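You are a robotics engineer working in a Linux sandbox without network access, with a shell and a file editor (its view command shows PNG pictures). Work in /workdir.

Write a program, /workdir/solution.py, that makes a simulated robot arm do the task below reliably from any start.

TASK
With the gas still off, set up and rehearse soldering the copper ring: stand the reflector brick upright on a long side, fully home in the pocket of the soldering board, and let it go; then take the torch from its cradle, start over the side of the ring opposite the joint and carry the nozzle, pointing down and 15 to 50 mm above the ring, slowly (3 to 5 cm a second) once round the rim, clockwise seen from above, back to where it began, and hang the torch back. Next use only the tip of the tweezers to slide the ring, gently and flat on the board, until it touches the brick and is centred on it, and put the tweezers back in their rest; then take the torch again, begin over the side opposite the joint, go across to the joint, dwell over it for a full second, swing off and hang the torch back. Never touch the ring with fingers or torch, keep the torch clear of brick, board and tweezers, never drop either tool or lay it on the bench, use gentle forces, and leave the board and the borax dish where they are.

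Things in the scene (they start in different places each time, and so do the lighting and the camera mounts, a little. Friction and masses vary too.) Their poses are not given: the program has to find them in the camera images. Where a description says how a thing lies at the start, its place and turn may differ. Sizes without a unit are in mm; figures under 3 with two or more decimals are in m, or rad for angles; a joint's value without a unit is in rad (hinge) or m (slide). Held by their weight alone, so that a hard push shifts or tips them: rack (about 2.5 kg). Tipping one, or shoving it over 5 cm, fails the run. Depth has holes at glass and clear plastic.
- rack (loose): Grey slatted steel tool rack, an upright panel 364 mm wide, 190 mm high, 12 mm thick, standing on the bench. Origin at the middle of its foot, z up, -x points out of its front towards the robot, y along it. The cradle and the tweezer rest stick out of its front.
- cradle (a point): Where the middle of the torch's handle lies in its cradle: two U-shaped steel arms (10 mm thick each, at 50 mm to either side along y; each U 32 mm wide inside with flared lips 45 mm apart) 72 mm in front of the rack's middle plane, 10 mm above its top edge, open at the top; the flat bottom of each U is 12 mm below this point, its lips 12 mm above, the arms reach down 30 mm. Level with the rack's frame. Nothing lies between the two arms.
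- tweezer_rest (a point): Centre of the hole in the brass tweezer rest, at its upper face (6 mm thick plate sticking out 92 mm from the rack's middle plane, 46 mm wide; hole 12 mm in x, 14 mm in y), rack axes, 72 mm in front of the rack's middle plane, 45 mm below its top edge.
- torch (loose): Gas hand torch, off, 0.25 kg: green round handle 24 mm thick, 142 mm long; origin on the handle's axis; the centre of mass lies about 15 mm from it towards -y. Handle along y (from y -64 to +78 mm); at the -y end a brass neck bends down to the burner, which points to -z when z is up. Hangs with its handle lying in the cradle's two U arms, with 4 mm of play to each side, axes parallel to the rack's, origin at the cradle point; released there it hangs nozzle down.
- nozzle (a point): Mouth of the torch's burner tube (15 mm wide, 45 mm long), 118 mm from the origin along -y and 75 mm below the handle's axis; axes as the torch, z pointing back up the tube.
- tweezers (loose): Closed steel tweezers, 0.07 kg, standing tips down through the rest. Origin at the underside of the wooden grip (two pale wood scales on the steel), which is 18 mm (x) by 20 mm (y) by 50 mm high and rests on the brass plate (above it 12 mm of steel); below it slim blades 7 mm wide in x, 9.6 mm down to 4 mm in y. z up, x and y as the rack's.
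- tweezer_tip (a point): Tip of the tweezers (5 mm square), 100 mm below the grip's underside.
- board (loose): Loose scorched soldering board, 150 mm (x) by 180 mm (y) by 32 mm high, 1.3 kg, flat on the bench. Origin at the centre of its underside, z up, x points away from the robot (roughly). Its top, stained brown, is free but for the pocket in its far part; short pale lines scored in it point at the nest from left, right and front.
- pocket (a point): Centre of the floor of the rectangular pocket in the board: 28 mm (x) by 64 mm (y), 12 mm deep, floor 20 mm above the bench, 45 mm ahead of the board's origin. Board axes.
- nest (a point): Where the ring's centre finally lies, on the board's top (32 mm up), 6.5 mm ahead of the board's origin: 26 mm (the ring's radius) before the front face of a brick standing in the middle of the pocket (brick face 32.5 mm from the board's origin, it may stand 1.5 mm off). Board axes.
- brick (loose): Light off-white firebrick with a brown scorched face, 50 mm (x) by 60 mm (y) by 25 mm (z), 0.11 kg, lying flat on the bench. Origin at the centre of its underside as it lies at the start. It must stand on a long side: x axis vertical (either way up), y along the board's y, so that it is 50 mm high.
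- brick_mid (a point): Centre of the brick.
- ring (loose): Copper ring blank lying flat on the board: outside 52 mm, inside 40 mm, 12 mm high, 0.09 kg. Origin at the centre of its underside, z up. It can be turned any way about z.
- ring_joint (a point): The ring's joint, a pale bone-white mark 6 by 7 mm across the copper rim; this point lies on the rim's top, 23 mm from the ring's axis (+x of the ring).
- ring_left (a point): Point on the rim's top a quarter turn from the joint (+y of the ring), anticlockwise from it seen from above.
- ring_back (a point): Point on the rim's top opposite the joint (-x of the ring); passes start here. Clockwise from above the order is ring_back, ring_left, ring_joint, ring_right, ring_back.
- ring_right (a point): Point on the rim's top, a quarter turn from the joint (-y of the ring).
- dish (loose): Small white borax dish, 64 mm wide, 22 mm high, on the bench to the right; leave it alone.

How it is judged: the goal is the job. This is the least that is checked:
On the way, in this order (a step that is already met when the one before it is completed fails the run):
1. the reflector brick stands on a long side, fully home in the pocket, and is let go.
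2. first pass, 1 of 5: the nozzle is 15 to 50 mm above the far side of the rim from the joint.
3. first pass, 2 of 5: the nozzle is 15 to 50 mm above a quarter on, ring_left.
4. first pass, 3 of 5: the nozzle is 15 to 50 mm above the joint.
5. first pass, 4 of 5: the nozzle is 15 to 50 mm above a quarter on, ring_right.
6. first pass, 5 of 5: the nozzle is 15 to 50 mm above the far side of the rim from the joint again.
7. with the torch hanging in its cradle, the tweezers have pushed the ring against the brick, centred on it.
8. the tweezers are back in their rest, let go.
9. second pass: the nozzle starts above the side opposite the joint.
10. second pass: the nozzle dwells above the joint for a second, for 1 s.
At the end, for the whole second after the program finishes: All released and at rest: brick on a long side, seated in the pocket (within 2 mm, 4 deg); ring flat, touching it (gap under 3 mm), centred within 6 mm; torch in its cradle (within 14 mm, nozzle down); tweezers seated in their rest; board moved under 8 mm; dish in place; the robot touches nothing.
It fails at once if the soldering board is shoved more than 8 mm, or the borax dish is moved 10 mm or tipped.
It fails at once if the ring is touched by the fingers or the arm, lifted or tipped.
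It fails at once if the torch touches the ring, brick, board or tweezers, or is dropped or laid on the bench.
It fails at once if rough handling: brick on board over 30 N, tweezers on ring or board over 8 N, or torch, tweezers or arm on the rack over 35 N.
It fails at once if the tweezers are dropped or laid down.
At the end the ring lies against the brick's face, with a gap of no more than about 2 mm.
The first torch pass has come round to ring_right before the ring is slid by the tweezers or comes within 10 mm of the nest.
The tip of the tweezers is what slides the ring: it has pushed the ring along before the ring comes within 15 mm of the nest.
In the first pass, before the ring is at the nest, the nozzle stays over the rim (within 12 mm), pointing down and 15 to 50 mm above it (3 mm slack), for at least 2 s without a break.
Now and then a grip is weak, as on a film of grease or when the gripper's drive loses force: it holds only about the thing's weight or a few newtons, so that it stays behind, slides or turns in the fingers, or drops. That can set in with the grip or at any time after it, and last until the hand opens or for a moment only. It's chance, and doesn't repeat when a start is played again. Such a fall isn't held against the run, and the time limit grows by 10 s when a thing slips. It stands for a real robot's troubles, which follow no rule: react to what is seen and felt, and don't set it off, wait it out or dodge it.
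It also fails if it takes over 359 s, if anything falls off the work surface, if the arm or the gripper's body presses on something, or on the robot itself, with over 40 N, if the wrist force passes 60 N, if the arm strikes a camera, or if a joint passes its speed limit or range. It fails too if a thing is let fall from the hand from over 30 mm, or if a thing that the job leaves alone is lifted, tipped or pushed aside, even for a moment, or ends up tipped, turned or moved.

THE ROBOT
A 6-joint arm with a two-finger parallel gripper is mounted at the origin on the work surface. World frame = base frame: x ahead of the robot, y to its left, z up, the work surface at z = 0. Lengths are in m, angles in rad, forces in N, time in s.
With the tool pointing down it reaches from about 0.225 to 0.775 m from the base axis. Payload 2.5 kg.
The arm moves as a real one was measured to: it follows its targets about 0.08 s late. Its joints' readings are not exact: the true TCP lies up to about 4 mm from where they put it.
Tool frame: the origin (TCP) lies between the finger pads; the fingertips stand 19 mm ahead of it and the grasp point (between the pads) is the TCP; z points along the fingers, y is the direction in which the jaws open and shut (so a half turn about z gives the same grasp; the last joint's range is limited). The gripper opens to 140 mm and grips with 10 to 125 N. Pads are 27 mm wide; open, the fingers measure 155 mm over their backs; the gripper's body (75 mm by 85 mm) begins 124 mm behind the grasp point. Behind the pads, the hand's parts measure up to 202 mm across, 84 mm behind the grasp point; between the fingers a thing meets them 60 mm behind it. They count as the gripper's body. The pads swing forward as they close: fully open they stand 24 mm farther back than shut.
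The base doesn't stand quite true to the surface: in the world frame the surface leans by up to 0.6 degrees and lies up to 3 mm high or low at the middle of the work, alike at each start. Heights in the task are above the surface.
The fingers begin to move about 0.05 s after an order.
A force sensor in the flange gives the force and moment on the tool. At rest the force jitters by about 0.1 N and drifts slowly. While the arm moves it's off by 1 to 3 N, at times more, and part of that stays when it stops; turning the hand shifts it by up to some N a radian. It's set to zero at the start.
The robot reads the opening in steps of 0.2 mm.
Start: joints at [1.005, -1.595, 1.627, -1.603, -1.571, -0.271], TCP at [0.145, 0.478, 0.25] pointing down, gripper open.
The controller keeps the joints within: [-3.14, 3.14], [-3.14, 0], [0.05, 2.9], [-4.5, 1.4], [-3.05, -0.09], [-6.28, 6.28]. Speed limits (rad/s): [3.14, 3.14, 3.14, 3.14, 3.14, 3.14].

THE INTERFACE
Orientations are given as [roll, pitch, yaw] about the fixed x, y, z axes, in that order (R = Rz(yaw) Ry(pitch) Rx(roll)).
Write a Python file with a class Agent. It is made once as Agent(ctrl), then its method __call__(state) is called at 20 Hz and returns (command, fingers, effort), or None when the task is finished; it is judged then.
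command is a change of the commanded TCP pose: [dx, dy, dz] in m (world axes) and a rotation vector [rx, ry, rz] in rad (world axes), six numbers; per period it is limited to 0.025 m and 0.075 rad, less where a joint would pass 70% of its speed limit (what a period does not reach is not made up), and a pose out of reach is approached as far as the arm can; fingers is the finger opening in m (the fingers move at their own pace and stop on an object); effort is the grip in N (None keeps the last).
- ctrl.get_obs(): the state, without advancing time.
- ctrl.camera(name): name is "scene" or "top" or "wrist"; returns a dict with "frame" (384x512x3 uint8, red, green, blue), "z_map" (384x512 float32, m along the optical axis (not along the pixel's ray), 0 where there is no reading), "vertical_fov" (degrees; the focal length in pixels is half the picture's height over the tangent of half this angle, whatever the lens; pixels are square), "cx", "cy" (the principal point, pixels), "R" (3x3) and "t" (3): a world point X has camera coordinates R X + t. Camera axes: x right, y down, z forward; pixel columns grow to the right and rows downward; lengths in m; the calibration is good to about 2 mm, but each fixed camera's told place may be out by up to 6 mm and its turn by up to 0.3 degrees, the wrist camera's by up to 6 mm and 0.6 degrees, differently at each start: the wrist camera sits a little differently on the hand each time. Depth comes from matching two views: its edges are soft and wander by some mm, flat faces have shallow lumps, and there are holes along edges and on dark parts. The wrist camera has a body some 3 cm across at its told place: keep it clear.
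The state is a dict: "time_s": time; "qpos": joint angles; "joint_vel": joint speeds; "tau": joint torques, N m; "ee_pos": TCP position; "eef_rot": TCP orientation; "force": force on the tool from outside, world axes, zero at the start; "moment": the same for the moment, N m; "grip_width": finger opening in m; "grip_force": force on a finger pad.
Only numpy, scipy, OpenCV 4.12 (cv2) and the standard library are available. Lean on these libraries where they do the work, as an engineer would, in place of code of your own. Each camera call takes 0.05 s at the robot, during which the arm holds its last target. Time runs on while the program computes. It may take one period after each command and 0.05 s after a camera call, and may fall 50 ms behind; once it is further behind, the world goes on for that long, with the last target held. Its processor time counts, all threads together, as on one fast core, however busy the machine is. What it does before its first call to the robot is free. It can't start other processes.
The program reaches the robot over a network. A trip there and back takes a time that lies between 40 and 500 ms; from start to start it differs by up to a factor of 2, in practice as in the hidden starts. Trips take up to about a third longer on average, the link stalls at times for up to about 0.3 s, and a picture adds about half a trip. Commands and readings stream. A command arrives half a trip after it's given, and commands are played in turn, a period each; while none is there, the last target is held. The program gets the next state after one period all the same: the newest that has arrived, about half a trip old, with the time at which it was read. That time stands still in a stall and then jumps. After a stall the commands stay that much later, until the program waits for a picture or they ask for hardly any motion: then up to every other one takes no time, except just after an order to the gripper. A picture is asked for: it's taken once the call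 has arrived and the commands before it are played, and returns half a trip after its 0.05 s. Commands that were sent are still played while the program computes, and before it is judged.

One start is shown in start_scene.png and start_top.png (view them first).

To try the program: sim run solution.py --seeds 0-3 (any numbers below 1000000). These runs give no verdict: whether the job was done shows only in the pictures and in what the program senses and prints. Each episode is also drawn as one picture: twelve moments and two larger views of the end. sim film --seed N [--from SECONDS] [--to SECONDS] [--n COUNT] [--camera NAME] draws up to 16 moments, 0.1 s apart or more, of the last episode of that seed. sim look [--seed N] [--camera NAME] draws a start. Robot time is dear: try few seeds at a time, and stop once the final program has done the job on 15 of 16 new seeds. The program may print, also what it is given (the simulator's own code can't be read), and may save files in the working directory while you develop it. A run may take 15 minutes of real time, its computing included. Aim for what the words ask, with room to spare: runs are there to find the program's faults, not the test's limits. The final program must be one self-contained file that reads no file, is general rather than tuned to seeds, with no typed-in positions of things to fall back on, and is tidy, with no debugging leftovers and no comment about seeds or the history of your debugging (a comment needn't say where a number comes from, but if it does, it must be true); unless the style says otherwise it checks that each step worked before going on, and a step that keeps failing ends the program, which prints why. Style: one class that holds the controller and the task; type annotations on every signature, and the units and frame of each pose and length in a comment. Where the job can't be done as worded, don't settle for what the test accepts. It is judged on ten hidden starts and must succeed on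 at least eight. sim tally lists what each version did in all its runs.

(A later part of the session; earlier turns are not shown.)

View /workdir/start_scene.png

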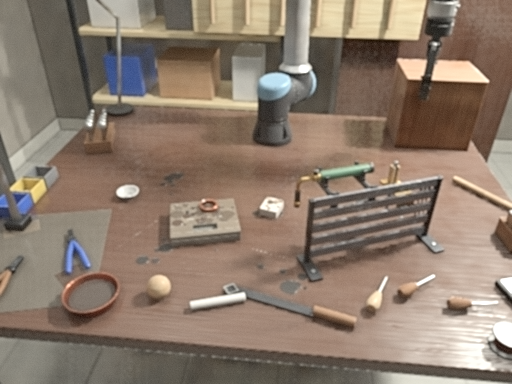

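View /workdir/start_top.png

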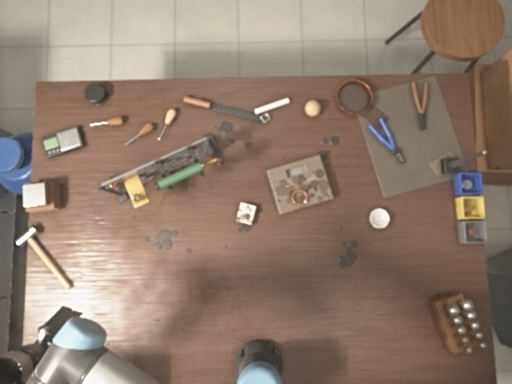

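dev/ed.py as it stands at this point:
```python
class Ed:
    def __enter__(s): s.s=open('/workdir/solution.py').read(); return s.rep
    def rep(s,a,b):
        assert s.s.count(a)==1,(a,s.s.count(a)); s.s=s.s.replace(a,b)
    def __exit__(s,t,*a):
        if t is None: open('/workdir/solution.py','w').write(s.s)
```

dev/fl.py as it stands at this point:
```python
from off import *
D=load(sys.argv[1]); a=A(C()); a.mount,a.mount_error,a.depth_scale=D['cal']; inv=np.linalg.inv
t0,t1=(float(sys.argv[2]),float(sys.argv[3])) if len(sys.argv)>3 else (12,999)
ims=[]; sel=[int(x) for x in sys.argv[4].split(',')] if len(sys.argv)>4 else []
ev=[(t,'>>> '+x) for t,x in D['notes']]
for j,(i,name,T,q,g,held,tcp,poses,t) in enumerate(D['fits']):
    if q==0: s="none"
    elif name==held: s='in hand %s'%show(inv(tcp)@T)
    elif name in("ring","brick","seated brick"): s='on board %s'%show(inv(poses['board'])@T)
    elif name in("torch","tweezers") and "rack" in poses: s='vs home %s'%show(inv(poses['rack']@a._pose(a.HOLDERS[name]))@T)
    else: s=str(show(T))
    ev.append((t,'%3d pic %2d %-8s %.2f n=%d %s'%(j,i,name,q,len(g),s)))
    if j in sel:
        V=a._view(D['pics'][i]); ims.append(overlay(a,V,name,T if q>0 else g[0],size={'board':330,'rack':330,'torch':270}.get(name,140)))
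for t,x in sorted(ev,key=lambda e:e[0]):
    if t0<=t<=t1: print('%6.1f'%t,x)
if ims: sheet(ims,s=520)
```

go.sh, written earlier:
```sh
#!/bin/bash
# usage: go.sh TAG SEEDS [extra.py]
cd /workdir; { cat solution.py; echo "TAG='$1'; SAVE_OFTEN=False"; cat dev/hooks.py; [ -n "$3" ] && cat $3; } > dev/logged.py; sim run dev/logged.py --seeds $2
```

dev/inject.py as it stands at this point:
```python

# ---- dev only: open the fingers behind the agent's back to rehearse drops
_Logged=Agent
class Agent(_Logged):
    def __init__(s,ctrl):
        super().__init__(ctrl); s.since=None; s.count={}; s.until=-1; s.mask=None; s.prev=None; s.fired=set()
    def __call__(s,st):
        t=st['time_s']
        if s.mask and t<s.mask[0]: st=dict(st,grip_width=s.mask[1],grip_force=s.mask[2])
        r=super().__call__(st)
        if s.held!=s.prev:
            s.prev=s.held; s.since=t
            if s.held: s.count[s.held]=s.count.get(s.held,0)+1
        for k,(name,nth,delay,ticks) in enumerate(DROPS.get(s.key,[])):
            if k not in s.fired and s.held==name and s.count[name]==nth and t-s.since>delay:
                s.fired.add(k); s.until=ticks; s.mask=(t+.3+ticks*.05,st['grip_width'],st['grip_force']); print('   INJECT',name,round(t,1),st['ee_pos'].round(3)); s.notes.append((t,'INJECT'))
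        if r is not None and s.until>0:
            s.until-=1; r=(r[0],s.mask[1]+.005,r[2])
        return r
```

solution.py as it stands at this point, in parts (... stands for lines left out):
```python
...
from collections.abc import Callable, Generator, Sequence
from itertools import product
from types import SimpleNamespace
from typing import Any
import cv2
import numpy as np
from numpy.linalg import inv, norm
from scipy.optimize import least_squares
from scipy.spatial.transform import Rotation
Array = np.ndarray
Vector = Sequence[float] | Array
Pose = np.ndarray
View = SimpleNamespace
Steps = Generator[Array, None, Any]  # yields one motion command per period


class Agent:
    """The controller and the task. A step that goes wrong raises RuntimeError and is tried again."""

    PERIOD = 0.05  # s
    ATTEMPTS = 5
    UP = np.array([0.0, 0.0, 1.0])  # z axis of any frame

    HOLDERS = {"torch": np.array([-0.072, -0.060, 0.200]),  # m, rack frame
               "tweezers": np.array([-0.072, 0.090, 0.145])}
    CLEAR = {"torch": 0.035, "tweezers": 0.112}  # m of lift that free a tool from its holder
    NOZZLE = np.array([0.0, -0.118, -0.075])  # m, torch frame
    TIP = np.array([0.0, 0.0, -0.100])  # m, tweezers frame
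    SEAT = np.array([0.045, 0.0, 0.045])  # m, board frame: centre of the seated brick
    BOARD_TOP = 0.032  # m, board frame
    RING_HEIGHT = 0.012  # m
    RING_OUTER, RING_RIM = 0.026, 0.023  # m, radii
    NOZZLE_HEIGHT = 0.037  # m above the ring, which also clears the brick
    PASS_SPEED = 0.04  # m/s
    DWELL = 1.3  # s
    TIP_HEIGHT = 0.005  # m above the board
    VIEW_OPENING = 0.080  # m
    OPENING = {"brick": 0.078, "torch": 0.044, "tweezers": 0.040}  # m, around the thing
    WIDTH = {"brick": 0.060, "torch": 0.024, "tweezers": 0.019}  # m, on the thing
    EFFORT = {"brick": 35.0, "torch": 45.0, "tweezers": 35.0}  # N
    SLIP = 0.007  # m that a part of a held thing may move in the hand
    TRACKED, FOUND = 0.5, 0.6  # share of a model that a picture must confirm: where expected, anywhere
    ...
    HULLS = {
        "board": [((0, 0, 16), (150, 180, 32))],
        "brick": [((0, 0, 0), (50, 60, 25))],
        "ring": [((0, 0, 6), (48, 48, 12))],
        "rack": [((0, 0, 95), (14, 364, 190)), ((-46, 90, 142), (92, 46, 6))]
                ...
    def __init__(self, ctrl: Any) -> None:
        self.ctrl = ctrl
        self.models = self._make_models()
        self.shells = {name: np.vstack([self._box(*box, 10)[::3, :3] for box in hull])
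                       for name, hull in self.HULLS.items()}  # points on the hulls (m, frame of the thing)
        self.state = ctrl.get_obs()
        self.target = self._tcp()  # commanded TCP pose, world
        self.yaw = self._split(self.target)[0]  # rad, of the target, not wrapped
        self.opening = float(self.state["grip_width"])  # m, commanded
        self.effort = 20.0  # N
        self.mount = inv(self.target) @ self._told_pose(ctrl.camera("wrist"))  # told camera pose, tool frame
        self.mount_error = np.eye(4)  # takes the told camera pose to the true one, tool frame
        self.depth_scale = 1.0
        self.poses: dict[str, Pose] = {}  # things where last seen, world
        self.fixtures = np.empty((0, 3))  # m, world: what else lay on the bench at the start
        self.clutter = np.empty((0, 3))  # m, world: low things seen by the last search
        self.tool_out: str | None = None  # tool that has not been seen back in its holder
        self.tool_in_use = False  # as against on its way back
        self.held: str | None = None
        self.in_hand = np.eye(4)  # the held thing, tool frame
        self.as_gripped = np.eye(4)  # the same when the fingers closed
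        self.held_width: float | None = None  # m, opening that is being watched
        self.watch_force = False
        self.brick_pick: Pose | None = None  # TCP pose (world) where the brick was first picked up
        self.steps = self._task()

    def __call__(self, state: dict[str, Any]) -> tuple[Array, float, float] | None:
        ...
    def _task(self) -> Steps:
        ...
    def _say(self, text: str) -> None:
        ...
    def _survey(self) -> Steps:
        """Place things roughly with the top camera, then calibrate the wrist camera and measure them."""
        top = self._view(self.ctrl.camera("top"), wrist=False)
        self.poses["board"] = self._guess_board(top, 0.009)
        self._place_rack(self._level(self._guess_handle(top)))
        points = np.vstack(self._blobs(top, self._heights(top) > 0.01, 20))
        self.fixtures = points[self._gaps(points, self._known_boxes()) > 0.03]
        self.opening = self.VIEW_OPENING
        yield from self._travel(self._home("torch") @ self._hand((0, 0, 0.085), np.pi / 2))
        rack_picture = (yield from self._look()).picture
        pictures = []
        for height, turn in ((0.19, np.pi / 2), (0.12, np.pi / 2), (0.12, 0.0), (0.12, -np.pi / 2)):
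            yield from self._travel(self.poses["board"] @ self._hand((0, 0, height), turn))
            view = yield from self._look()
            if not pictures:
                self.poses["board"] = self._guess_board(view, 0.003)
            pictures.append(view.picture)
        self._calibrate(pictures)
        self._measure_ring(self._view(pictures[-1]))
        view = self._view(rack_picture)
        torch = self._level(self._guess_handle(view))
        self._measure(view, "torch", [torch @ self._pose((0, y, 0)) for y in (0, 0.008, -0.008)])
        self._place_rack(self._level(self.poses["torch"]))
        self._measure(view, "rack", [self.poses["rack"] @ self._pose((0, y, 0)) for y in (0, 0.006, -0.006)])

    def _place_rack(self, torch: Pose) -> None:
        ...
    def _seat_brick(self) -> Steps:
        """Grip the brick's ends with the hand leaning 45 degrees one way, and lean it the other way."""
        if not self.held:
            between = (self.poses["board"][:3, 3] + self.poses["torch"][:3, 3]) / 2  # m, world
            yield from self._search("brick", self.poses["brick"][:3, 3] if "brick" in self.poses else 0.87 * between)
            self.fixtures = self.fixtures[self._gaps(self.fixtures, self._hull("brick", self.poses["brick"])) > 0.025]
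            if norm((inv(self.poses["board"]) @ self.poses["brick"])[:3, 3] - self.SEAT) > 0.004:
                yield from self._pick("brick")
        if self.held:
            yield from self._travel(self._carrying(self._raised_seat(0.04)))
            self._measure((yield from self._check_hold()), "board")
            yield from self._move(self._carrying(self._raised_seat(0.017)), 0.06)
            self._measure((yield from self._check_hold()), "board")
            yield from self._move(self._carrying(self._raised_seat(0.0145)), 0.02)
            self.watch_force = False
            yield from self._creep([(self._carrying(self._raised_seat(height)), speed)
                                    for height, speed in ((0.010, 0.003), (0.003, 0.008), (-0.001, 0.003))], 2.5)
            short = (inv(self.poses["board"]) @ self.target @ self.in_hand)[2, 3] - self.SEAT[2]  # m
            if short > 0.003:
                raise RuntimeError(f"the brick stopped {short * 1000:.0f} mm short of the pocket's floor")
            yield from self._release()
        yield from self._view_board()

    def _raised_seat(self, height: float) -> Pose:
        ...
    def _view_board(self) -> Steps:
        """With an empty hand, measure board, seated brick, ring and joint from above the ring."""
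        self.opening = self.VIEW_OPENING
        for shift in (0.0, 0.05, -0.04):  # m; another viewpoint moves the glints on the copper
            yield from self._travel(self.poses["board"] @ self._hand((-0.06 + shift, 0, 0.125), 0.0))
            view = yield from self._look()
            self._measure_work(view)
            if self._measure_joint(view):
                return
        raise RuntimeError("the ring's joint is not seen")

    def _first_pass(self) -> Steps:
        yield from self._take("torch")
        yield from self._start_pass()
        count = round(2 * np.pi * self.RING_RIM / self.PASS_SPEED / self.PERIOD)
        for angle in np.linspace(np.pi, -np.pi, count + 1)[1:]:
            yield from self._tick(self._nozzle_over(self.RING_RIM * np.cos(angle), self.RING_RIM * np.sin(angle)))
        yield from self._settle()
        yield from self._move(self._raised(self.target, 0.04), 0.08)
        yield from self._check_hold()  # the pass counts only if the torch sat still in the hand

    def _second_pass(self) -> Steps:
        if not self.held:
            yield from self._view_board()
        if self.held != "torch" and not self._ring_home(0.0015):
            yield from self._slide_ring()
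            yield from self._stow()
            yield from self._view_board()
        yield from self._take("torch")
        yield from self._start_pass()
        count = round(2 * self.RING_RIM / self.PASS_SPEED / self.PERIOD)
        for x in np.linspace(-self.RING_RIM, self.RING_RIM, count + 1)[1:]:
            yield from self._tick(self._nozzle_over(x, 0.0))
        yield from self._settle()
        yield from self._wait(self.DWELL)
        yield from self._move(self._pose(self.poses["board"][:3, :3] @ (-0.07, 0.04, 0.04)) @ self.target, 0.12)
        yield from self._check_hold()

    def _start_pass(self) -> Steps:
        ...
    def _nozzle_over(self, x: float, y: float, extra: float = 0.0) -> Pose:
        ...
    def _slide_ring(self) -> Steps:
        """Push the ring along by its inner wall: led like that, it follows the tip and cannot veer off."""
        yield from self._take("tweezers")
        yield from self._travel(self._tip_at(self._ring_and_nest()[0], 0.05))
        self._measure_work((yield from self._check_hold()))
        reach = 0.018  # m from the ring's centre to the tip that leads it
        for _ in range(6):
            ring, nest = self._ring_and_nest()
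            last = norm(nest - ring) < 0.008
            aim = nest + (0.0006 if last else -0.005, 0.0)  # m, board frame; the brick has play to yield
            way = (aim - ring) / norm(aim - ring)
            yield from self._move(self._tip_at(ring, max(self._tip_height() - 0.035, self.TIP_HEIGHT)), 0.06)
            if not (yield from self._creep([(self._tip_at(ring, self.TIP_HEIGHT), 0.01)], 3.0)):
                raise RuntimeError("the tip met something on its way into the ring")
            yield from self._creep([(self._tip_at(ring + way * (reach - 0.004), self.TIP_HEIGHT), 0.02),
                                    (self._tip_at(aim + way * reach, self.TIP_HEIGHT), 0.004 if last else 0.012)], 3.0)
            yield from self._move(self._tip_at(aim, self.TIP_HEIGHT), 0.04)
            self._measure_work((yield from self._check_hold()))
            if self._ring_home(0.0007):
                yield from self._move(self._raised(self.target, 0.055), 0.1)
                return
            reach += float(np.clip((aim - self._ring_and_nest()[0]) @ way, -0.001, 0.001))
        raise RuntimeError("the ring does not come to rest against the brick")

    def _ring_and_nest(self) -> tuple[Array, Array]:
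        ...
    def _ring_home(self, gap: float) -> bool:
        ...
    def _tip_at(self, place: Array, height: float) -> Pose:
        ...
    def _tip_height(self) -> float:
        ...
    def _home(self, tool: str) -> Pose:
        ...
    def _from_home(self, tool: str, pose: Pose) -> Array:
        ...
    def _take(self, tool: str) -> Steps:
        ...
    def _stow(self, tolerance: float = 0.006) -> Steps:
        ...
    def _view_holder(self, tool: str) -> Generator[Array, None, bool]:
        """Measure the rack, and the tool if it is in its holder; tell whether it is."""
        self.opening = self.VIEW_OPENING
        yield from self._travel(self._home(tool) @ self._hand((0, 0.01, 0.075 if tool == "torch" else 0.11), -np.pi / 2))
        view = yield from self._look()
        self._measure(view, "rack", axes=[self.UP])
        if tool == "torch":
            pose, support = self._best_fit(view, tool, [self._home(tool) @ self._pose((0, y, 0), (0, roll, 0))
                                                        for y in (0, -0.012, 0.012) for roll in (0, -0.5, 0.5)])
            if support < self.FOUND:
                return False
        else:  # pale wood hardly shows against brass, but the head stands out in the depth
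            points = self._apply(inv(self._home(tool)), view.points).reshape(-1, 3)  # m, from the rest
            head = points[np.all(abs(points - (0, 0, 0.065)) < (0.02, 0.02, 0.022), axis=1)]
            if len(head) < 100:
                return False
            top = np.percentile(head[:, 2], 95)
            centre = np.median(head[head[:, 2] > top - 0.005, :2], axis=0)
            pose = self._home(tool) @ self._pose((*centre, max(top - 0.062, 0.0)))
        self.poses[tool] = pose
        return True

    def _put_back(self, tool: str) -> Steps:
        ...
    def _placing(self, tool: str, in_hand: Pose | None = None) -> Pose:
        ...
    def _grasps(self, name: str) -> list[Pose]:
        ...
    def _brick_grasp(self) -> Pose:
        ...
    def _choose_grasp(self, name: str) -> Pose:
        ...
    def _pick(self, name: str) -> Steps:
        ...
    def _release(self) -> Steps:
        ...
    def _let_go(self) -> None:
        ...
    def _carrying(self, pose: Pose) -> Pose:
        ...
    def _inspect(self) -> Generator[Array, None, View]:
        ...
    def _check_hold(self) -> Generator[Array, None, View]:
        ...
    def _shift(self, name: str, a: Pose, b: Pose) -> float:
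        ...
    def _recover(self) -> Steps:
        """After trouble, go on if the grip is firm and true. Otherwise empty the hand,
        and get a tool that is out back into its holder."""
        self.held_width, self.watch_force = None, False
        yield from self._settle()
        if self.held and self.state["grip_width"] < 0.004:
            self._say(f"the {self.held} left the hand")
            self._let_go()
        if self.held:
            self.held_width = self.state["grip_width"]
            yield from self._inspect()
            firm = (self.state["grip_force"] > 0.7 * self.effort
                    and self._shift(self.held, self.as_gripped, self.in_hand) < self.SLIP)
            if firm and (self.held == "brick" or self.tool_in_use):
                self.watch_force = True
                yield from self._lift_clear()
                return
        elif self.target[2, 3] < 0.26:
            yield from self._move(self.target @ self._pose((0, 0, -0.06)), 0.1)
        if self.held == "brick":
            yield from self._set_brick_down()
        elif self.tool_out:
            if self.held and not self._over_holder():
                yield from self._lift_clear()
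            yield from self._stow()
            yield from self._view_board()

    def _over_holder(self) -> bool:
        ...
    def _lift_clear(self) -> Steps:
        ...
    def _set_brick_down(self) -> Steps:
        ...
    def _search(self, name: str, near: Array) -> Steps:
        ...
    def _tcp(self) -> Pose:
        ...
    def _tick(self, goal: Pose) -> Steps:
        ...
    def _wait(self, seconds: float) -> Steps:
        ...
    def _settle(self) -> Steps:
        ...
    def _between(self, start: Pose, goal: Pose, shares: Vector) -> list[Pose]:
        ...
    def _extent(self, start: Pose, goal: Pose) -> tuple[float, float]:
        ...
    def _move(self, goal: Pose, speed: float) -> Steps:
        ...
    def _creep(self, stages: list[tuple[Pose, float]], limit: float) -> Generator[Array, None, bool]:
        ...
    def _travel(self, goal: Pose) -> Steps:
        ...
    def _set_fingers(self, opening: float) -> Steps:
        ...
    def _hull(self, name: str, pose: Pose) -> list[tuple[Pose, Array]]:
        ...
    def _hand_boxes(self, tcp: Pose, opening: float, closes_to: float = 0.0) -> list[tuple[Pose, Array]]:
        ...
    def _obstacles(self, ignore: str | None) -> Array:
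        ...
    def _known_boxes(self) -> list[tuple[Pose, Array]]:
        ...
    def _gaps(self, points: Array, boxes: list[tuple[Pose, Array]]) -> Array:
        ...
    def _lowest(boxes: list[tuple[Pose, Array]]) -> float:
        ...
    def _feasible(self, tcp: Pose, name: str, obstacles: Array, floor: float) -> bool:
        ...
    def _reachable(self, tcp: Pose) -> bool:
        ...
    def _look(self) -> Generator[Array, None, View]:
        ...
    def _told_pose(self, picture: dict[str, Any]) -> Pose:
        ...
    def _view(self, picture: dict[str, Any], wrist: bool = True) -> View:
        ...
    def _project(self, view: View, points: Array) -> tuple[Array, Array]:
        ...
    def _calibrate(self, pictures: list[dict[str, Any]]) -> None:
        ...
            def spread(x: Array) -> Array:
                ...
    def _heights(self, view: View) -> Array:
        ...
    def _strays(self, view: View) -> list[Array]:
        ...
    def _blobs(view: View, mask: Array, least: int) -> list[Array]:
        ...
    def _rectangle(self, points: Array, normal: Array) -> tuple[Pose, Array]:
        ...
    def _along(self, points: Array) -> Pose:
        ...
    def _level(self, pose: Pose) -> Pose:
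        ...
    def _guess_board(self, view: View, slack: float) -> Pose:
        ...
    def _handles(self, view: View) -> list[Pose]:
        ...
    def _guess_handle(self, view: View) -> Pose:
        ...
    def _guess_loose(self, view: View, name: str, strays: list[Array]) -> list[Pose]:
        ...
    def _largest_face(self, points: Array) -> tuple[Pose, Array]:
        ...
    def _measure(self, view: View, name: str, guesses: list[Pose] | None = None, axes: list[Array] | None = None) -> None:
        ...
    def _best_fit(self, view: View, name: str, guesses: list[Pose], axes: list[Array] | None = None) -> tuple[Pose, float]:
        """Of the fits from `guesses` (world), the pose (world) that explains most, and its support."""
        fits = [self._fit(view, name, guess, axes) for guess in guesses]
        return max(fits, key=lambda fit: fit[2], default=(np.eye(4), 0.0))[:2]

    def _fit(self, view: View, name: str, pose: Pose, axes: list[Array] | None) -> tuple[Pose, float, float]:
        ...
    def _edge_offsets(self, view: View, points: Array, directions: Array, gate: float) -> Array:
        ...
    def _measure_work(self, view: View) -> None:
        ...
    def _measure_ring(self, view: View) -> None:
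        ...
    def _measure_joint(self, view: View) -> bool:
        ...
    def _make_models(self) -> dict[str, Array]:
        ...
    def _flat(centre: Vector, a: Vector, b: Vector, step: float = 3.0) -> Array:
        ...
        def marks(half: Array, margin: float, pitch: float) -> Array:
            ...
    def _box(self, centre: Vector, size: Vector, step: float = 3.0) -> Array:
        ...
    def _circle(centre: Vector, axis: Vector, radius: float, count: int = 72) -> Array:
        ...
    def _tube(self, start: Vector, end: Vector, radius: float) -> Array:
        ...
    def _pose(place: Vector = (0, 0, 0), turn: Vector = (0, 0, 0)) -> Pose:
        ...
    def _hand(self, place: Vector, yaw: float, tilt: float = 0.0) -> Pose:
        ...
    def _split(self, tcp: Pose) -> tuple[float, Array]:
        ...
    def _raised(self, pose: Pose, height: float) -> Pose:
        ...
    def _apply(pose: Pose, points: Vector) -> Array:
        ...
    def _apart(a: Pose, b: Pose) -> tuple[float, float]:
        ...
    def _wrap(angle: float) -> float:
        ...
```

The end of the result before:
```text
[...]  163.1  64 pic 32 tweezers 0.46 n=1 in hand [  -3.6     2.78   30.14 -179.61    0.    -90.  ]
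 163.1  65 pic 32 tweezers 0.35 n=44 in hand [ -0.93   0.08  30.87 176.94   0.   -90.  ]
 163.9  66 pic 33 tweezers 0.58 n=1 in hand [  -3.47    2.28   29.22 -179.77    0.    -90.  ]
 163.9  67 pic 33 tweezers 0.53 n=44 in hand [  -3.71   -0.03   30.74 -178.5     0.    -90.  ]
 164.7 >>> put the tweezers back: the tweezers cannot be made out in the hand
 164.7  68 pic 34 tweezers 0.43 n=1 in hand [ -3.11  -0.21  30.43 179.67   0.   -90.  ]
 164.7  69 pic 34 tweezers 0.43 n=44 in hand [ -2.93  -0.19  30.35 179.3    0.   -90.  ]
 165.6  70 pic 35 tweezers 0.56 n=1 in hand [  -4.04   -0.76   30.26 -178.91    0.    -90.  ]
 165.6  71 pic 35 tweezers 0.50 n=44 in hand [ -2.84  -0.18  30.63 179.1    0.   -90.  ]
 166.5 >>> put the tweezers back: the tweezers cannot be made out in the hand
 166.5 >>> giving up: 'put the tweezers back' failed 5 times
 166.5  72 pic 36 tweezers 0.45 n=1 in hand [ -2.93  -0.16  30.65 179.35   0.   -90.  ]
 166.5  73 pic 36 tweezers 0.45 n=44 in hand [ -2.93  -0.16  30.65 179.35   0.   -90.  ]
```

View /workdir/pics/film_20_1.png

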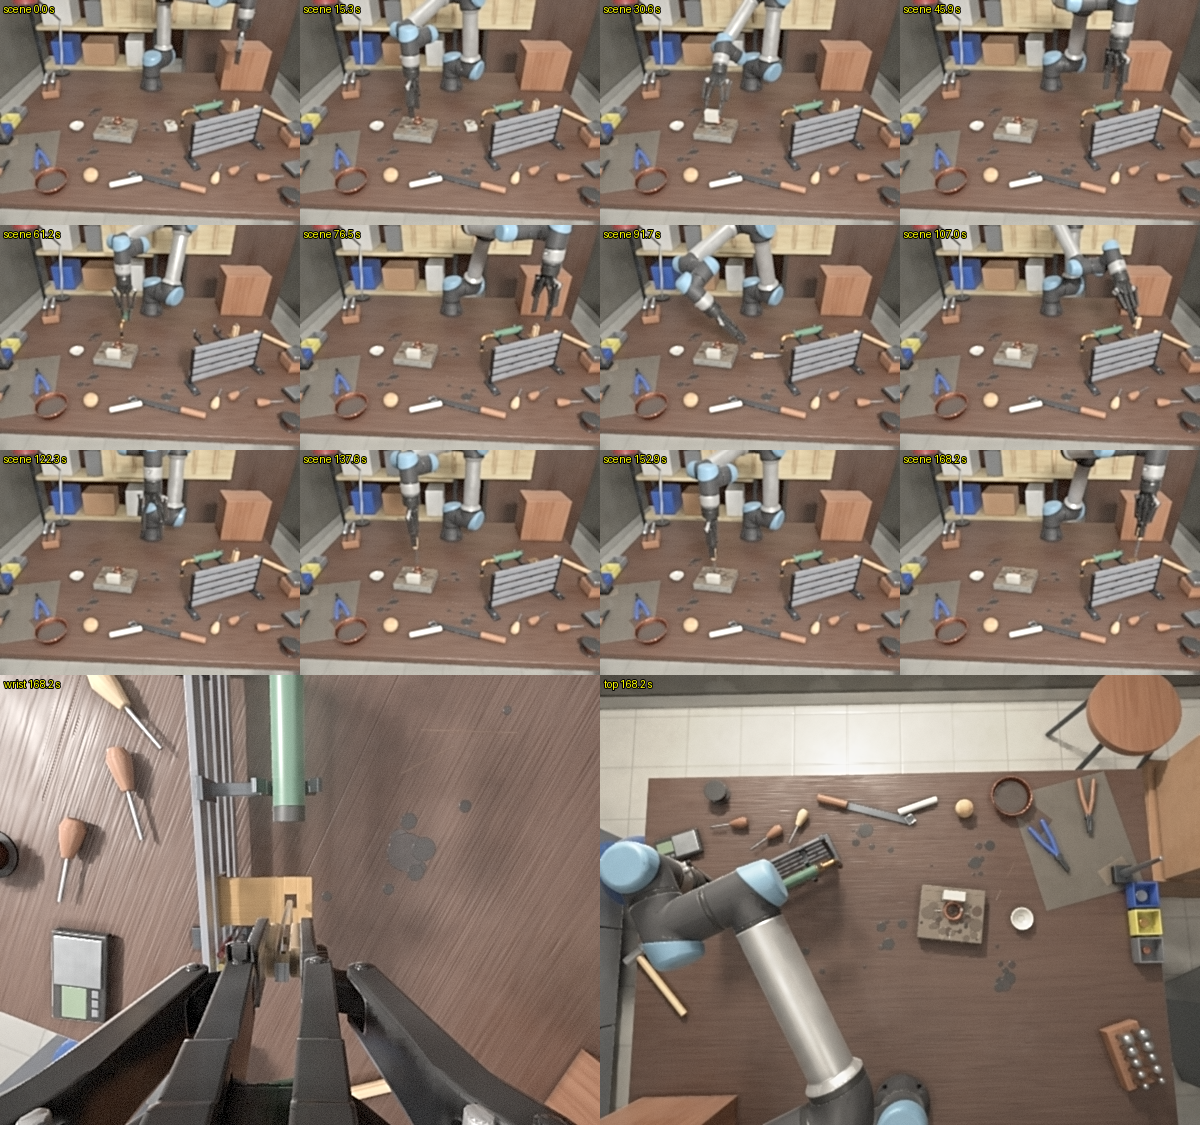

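```bash
cd /workdir/dev; python3 - <<'EOF'
from ed import Ed
with Ed() as rep:
    rep('ATTEMPTS = 5','ATTEMPTS = 7')
    rep('''            pose = self._home(tool) @ self._pose((*centre, max(top - 0.062, 0.0)))
''','''            before = inv(self._home(tool)) @ self.poses[tool]
            turned = abs(before[1, 0]) > abs(before[0, 0])  # put back a quarter turn round
            pose = self._home(tool) @ self._pose((*centre, max(top - 0.062, 0.0)), (0, 0, turned * np.pi / 2))
''')
    rep('''        return max(fits, key=lambda fit: fit[2], default''','''        return max(fits, key=lambda fit: (fit[1] >= self.FOUND, fit[2]), default''')
    rep('''            yield from self._stow()
            yield from self._view_board()

    def _over_holder''','''            yield from self._stow()

    def _over_holder''')
    rep('''            self._say(f"the {self.held} left the hand")
''','''            self._say(f"the {self.held} left the hand")
            self.work_seen = False
''')
    rep('''        self.opening = self.VIEW_OPENING
        for shift in (0.0, 0.05, -0.04):  # m; another viewpoint moves the glints on the copper
''','''        if self.work_seen or self.held:
            return
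        self.opening = self.VIEW_OPENING
        for shift in (0.0, 0.05, -0.04):  # m; another viewpoint moves the glints on the copper
''')
    rep('''            if self._measure_joint(view):
                return
''','''            if self._measure_joint(view):
                self.work_seen = True
                return
''')
    rep('''and joint from above the ring."""''','''and joint, unless that is up to date."""''')
    rep('''    def _first_pass(self) -> Steps:
''','''    def _first_pass(self) -> Steps:
        yield from self._view_board()
''')
    rep('''        if not self.held:
            yield from self._view_board()
        if self.held != "torch"''','''        yield from self._view_board()
        if self.held != "torch"''')
    rep('''        yield from self._take("tweezers")
''','''        yield from self._take("tweezers")
        self.work_seen = False
''')
    rep('''        self.tool_out: str | None = None''','''        self.work_seen = False  # whether nothing can have moved ring and brick since they were measured
        self.tool_out: str | None = None''')
s=open('inject.py').read()
s=s.replace("(name,nth,delay,ticks)","(name,delay,ticks)").replace(" and s.count[name]==nth"," and not s.fired&{j for j,d in enumerate(DROPS[s.key]) if d[0]==name and j>k} and s.until<=0")
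open('inject.py','w').write(s)
EOF
cat > d1.py <<'EOF'
DROPS={'6174':[('brick',6.3,7),('torch',3.4,7)],'16060':[('torch',9.0,7)],'19534':[('tweezers',12,12)],'4872':[('torch',1.5,7),('tweezers',2.3,8)]}
EOF
cat inject.py d1.py > x.py; cd ..; time dev/go.sh d 0-3 dev/x.py
```

```text
seed 0: ran (41.17 s, 0.76 s of it while the program computed)
  peaks (forces smoothed over 0.04 s; joint_speed as a share of its limit): {'wrist_N': 6.3, 'joint_speed': 0.5}
  printed:
    key 6174
    [ 14.8 s] survey the bench: done
       INJECT brick 31.2 [ 0.544 -0.216  0.1  ]
    [ 32.0 s] seat the brick: the brick slipped
    [ 32.1 s] seat the brick: the brick slipped
    [ 32.2 s] the brick left the hand
    [ 35.2 s] seat the brick: the brick cannot be gripped there
    [ 36.8 s] seat the brick: the brick cannot be gripped there
    [ 37.8 s] seat the brick: the brick cannot be gripped there
    [ 38.7 s] seat the brick: the brick cannot be gripped there
    [ 39.7 s] seat the brick: the brick cannot be gripped there
    [ 39.7 s] giving up: 'seat the brick' failed 7 times
seed 1: stopped at 68.64 s: the force at the wrist passed 60 N (68.64 s, 1.46 s of it while the program computed)
  peaks (forces smoothed over 0.04 s; joint_speed as a share of its limit): {'wrist_N': 72.12, 'joint_speed': 0.44}
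  printed:
    key 16060
    [ 16.0 s] survey the bench: done
    [ 42.3 s] seat the brick: done
       INJECT torch 59.4 [ 0.391 -0.145  0.156]
    [ 60.1 s] first pass: the grip on the torch went weak
    [ 60.5 s] the torch left the hand
    [ 63.4 s] picking up the torch: not properly in the holder
seed 2: ran (192.57 s, 1.88 s of it while the program computed)
  peaks (forces smoothed over 0.04 s; joint_speed as a share of its limit): {'wrist_N': 10.93, 'joint_speed': 0.55}
  printed:
    key 19534
    [ 16.3 s] survey the bench: done
    [ 43.6 s] seat the brick: done
    [ 64.4 s] first pass: done
    [ 75.6 s] hang the torch: done
       INJECT tweezers 93.4 [ 0.513 -0.11   0.17 ]
    [ 94.3 s] slide the ring: the tweezers slipped
    [138.5 s] slide the ring: done
    [154.1 s] put the tweezers back: done
    [179.2 s] second pass: done
    [190.9 s] hang the torch again: done
    [190.9 s] finished
seed 3: ran (178.47 s, 4.08 s of it while the program computed)
  peaks (forces smoothed over 0.04 s; joint_speed as a share of its limit): {'wrist_N': 14.48, 'joint_speed': 0.54}
  printed:
    key 4872
    [ 16.4 s] survey the bench: done
    [ 44.2 s] seat the brick: done
       INJECT torch 53.7 [0.595 0.172 0.228]
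    [ 54.4 s] first pass: the torch slipped
    [ 54.9 s] the torch left the hand
    [ 58.6 s] picking up the torch: not properly in the holder
    [ 73.4 s] picking up the torch: not properly in the holder
    [111.3 s] first pass: done
    [123.1 s] hang the torch: done
       INJECT tweezers 131.7 [0.541 0.326 0.29 ]
    [132.4 s] slide the ring: the tweezers slipped
    [132.9 s] the tweezers left the hand
    [146.0 s] slide the ring: the tweezers cannot be found
    [158.7 s] slide the ring: the tweezers cannot be found
    [166.1 s] picking up the tweezers: not properly in the holder
    [166.1 s] slide the ring: the tweezers cannot be gripped there
    [173.4 s] picking up the tweezers: not properly in the holder
    [173.4 s] slide the ring: the tweezers cannot be gripped there
    [175.2 s] picking up the tweezers: not properly in the holder
    [175.2 s] slide the ring: the tweezers cannot be gripped there
    [176.8 s] picking up the tweezers: not properly in the holder
    [176.8 s] slide the ring: the tweezers cannot be gripped there
    [176.8 s] giving up: 'slide the ring' failed 7 times
seed 0 drawn, picture: /workdir/pics/film_24_0.png
seed 1 drawn, picture: /workdir/pics/film_24_1.png
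seed 2 drawn, picture: /workdir/pics/film_24_2.png
seed 3 drawn, picture: /workdir/pics/film_24_3.png
4 run

real	4m15.188s
user	0m0.039s
sys	0m0.013s
```

View /workdir/pics/film_24_0.png

View /workdir/pics/film_24_1.png

View /workdir/pics/film_24_3.png

```bash
cd /workdir/dev; python3 fl.py run_d_6174 30 37;  python3 fl.py run_d_19534 92 140; python3 fl.py run_d_4872 53 180; ls ../data
```

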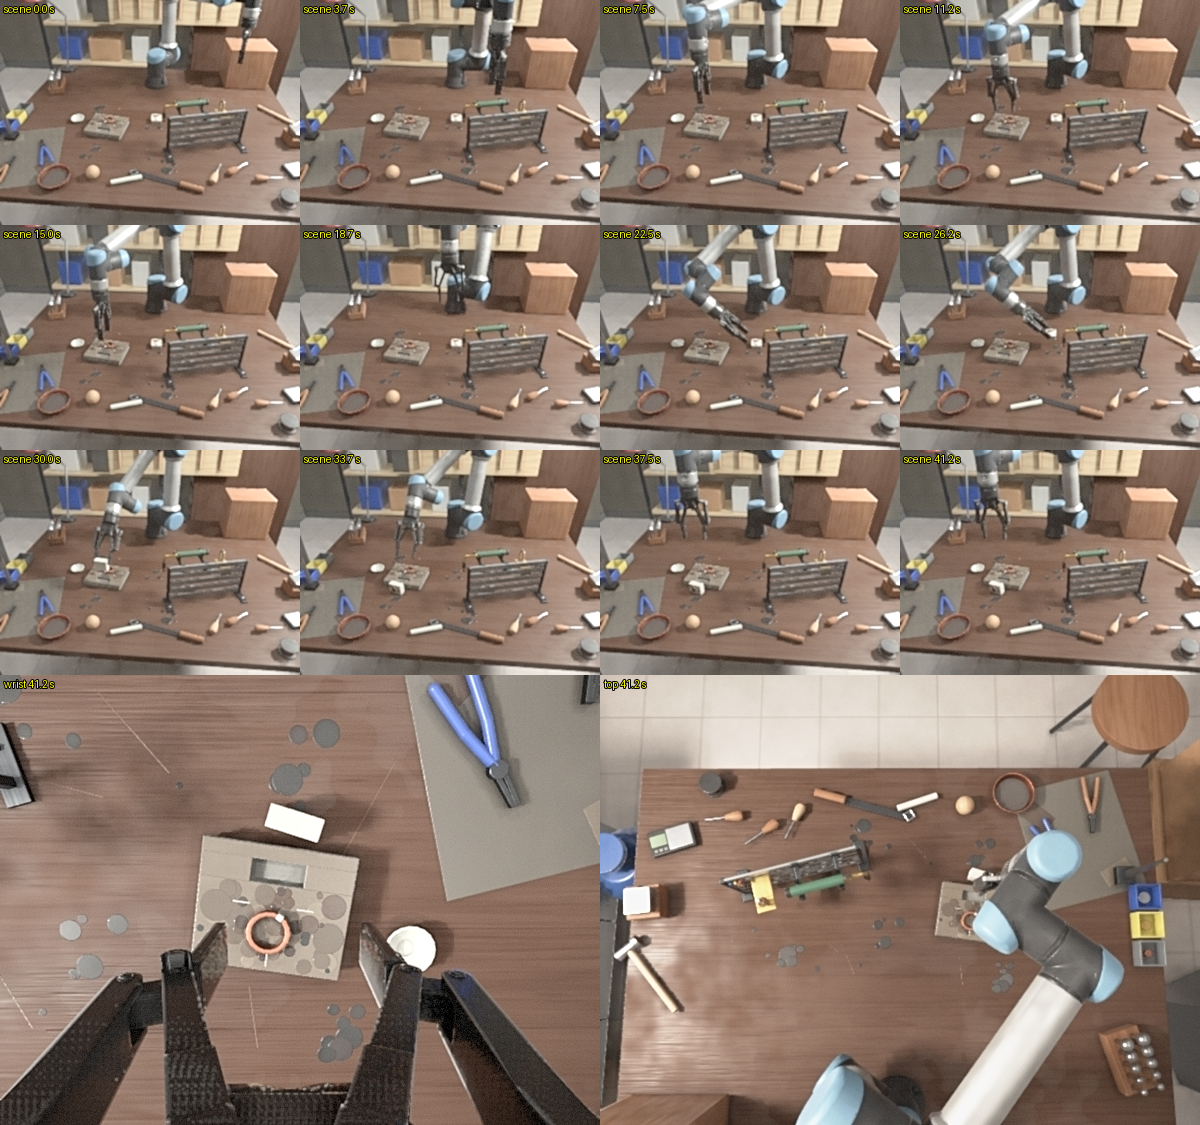

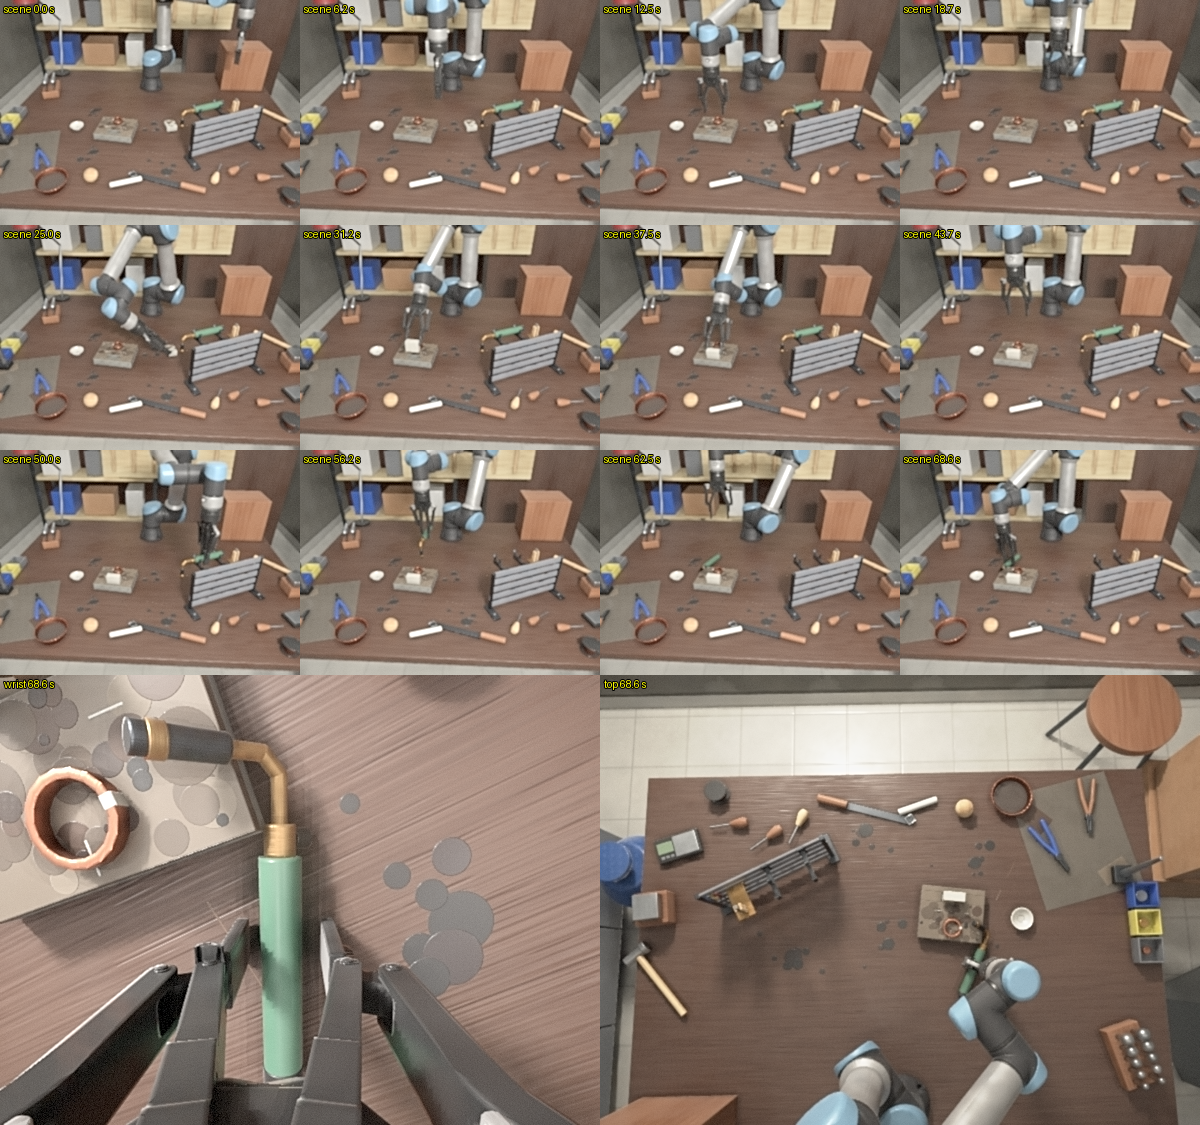

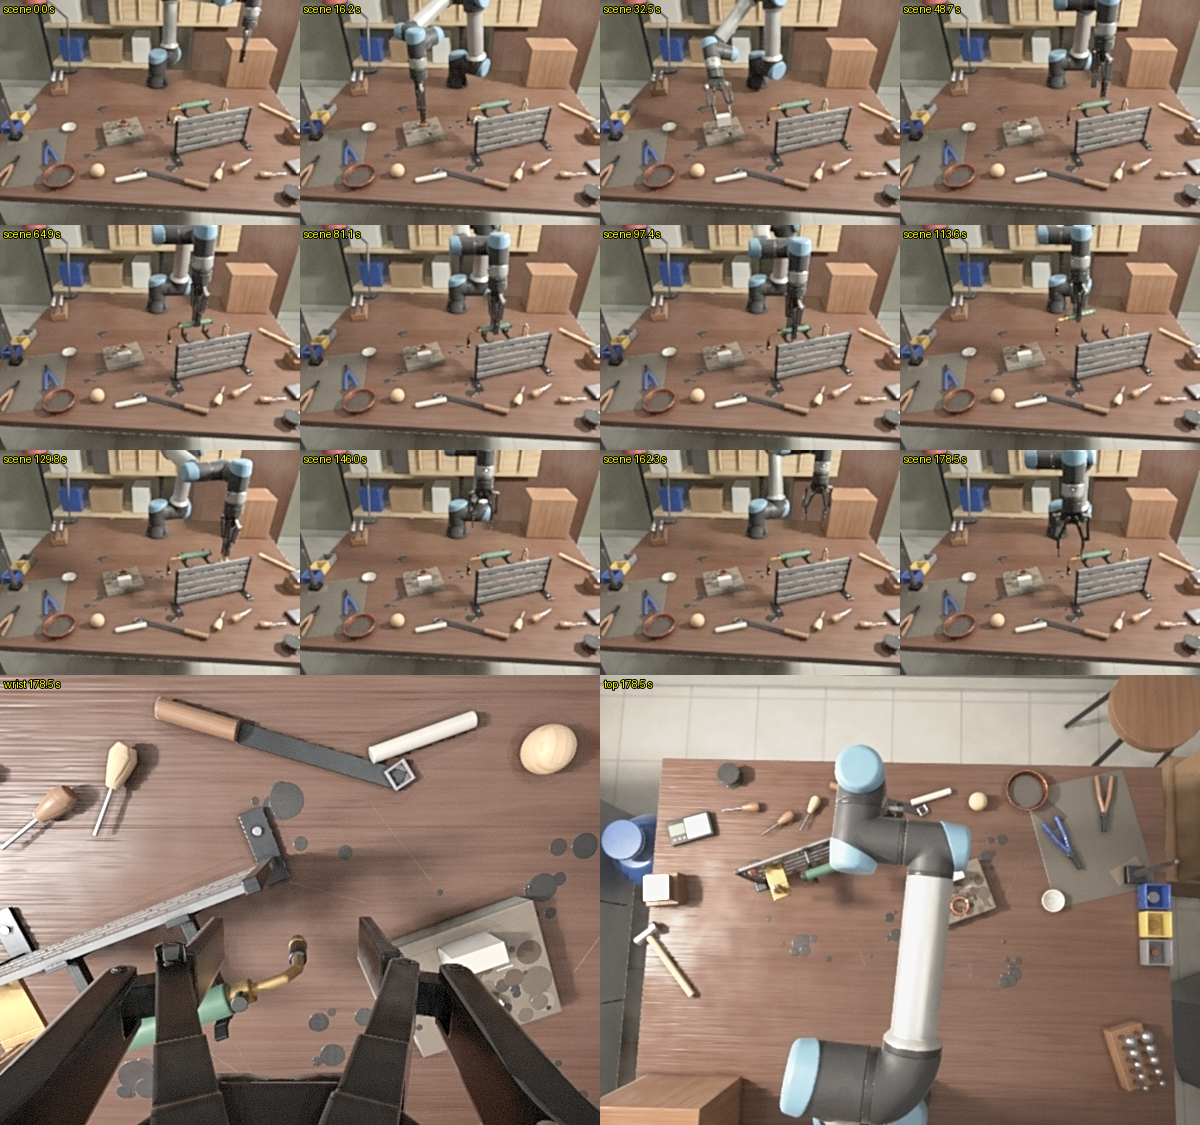

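```text
  31.0  14 pic  8 brick    0.95 n=1 in hand [ -1.36  -0.02  19.1  180.   -45.75 180.  ]
  31.0  15 pic  8 board    0.92 n=1 [ 511.32 -210.48    0.65    0.12    0.83   -9.07]
  31.2 >>> INJECT
  32.0 >>> seat the brick: the brick slipped
  32.1 >>> seat the brick: the brick slipped
  32.2 >>> the brick left the hand
  35.2 >>> seat the brick: the brick cannot be gripped there
  35.2  16 pic  9 brick    0.61 n=2 on board [ 98.42 -12.17  25.93 -29.34  87.58 -38.28]
  36.8 >>> seat the brick: the brick cannot be gripped there
  36.8  17 pic 10 brick    0.73 n=2 on board [103.33 -12.29  26.25 -82.79  89.32 -91.35]
  93.4 >>> INJECT
  94.3 >>> slide the ring: the tweezers slipped
  95.3  36 pic 20 tweezers 0.71 n=1 in hand [  -0.38   -0.32   27.39 -179.32    0.    -90.  ]
  95.3  37 pic 20 tweezers 0.82 n=44 in hand [  -0.42   -0.22   36.01 -178.97    0.    -90.  ]
 101.9  38 pic 21 tweezers 0.80 n=1 in hand [  -0.42    0.22   38.12 -178.94    0.    -90.  ]
 101.9  39 pic 21 rack     0.78 n=1 [647.32 289.25   2.23   0.09   0.64  15.01]
 111.6  40 pic 22 rack     0.79 n=1 [646.55 289.84   2.35   0.09   0.64  14.99]
 112.8  41 pic 23 rack     0.83 n=1 [646.77 289.83   2.42   0.09   0.64  14.88]
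 119.1  42 pic 24 tweezers 0.81 n=1 in hand [ -0.78  -0.14  30.83 179.42   0.   -90.  ]
 124.0  43 pic 25 tweezers 0.79 n=1 in hand [ -0.87  -0.07  30.28 179.49   0.   -90.  ]
 124.0  44 pic 25 board    0.87 n=1 [ 521.89 -112.4     1.48   -0.1     0.87    8.31]
 124.0  45 pic 25 seated brick 0.89 n=1 on board [44.53  0.51 44.64  0.    0.    1.26]
 124.0  46 pic 25 ring     0.79 n=1 on board [-11.8    6.28  30.83   0.     0.     0.  ]
 131.8  47 pic 26 tweezers 0.80 n=1 in hand [ -0.8    0.04  30.21 179.55   0.   -90.  ]
 131.8  48 pic 26 board    0.91 n=1 [ 522.22 -111.94    1.83   -0.02    0.73    8.42]
 131.8  49 pic 26 seated brick 0.97 n=1 on board [44.68  0.47 44.49  0.    0.    0.99]
 131.8  50 pic 26 ring     0.82 n=1 on board [ 1.09  0.21 31.13 -0.    0.    0.  ]
 137.7  51 pic 27 tweezers 0.79 n=1 in hand [ -0.88  -0.2   30.93 179.38   0.   -90.  ]
 137.7  52 pic 27 board    0.91 n=1 [ 522.27 -112.      1.9     0.08    0.83    8.34]
 137.7  53 pic 27 seated brick 0.93 n=1 on board [44.61  0.7  44.6   0.    0.    0.83]
 137.7  54 pic 27 ring     0.98 n=1 on board [ 6.69  0.87 31.47 -0.    0.    0.  ]
 138.5 >>> slide the ring: done
  53.7 >>> INJECT
  53.7  23 pic 12 torch    0.85 n=1 in hand [-14.64  -0.34  -7.62 179.62   0.21 -90.  ]
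  54.4 >>> first pass: the torch slipped
  54.9 >>> the torch left the hand
  58.6 >>> picking up the torch: not properly in the holder
  58.6  24 pic 13 torch    0.81 n=30 vs home [  3.75   1.34  -0.32  -1.   -83.91   1.71]
  65.3  25 pic 14 torch    0.75 n=1 in hand [   0.37   -0.33   10.29 -179.78   70.33  -89.77]
  65.3  26 pic 14 torch    0.77 n=44 in hand [   0.08   -0.18   10.31 -179.42   83.92  -89.13]
  65.3  27 pic 14 rack     0.76 n=1 [635.77 266.35   1.14   0.17   0.37  20.91]
  73.4 >>> picking up the torch: not properly in the holder
  73.4  28 pic 15 rack     0.79 n=1 [636.06 266.91   1.03   0.17   0.37  20.72]
  73.4  29 pic 15 torch    0.81 n=9 vs home [ -3.17 -17.14   1.03   0.17   4.89  -0.43]
  78.8  30 pic 16 torch    0.89 n=1 in hand [ -0.76  -0.25  -7.74 179.96  -6.04 -89.99]
  78.8  31 pic 16 rack     0.73 n=1 [634.94 267.49   1.31   0.17   0.37  21.  ]
  85.9  32 pic 17 rack     0.78 n=1 [635.84 266.91   1.09   0.17   0.37  20.78]
  85.9  33 pic 17 torch    0.80 n=9 vs home [-0.87  0.75  0.79 -0.12  0.72  0.33]
  90.2  34 pic 18 board    0.93 n=1 [ 550.62 -141.44    1.23    0.08    0.73   20.59]
  90.2  35 pic 18 seated brick 0.93 n=1 on board [44.22  0.23 44.74 -0.    0.   -0.59]
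  90.2  36 pic 18 ring     0.93 n=1 on board [-37.12   5.85  31.41  -0.     0.    -0.  ]
  94.5  37 pic 19 rack     0.77 n=1 [635.57 267.08   1.01   0.17   0.37  20.87]
  94.5  38 pic 19 torch    0.80 n=9 vs home [-0.75  0.49  0.97 -0.37 -0.54  0.36]
  99.8  39 pic 20 torch    0.87 n=1 in hand [ -14.53   -0.12   -7.63 -179.9    -1.1   -90.  ]
 104.1  40 pic 21 torch    0.83 n=1 in hand [ -14.67   -0.34   -7.52 -179.95   -0.71  -89.99]
 111.3 >>> first pass: done
 111.3  41 pic 22 torch    0.83 n=1 in hand [ -14.86   -0.38   -7.59 -179.81   -1.19  -90.  ]
 116.3  42 pic 23 torch    0.86 n=1 in hand [-14.7   -0.25  -7.52 179.99  -0.42 -89.99]
 116.3  43 pic 23 rack     0.74 n=1 [635.15 267.39   1.16   0.17   0.37  20.95]
 123.1 >>> hang the torch: done
 123.1  44 pic 24 rack     0.78 n=1 [635.82 266.8    1.18   0.17   0.37  20.77]
 123.1  45 pic 24 torch    0.83 n=9 vs home [-0.75  0.89  0.72 -0.15 -0.36  0.09]
 125.5  46 pic 25 rack     0.84 n=1 [636.01 266.48   2.28   0.17   0.37  20.58]
 131.7 >>> INJECT
 131.7  47 pic 26 tweezers 0.80 n=1 in hand [ -0.48   0.01  30.94 179.61   0.   -90.  ]
 132.4 >>> slide the ring: the tweezers slipped
 132.9 >>> the tweezers left the hand
 135.7  48 pic 27 tweezers 0.18 n=12 vs home [ -8.42   1.66  -0.52   5.79   4.14 167.96]
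 137.8  49 pic 28 tweezers 0.00 n=0 none
 140.3  50 pic 29 tweezers 0.44 n=32 vs home [ 200.46   48.87 -148.58  -90.19   55.39 -165.67]
 142.9  51 pic 30 tweezers 0.38 n=20 vs home [  53.45   31.47 -146.1   -89.5    -4.49   -0.34]
 146.0 >>> slide the ring: the tweezers cannot be found
 146.0  52 pic 31 tweezers 0.06 n=4 vs home [  1.79   7.44 -16.32 -28.7    3.72 152.29]
 148.3  53 pic 32 tweezers 0.09 n=12 vs home [  -5.55   -4.71   -1.92    2.81    0.29 -138.34]
 150.6  54 pic 33 tweezers 0.00 n=0 none
 153.2  55 pic 34 tweezers 0.45 n=20 vs home [ 202.11   48.54 -148.65  -90.37   54.52 -168.47]
 155.7  56 pic 35 tweezers 0.39 n=16 vs home [  54.41   34.89 -145.59  -74.86   85.17   15.83]
 158.7 >>> slide the ring: the tweezers cannot be found
 158.7  57 pic 36 tweezers 0.46 n=8 vs home [  1.02  -1.54  36.68 178.42   8.19 -23.58]
 161.0  58 pic 37 tweezers 0.38 n=16 vs home [  -0.85    0.89   37.47 -174.79   -1.15  118.55]
 163.3  59 pic 38 tweezers 0.00 n=0 none
 166.1 >>> picking up the tweezers: not properly in the holder
 166.1 >>> slide the ring: the tweezers cannot be gripped there
 166.1  60 pic 39 tweezers 0.64 n=24 vs home [  56.94 -302.78 -145.5    63.09   88.39  152.35]
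 168.8  61 pic 40 tweezers 0.35 n=16 vs home [ 214.71 -120.33 -141.6   116.73   52.87 -123.78]
 171.1  62 pic 41 tweezers 0.00 n=4 none
 173.4 >>> picking up the tweezers: not properly in the holder
 173.4 >>> slide the ring: the tweezers cannot be gripped there
 173.4  63 pic 42 tweezers 0.64 n=20 vs home [ 193.   -324.08 -149.25  102.09   86.94  167.29]
 175.2 >>> picking up the tweezers: not properly in the holder
 175.2 >>> slide the ring: the tweezers cannot be gripped there
 175.2  64 pic 43 tweezers 0.62 n=32 vs home [ 191.67 -325.73 -148.74   88.7    83.57  154.49]
 176.8 >>> picking up the tweezers: not properly in the holder
 176.8 >>> slide the ring: the tweezers cannot be gripped there
 176.8 >>> giving up: 'slide the ring' failed 7 times
 176.8  65 pic 44 tweezers 0.63 n=28 vs home [ 191.77 -326.68 -149.01   95.94   87.73  161.34]
ex16060.pkl
ex16060_cal.pkl
ex19534.pkl
ex19534_cal.pkl
ex6174.pkl
ex6174_cal.pkl
run_a_16060.pkl
run_a_6174.pkl
run_b_150.pkl
run_b_19534.pkl
run_b_4732.pkl
run_b_4872.pkl
run_c_16060.pkl
run_c_6174.pkl
run_d_19534.pkl
run_d_4872.pkl
run_d_6174.pkl
start0.pkl
start1.pkl
start2.pkl
start3.pkl
start4.pkl
start5.pkl
start6.pkl
start7.pkl
```

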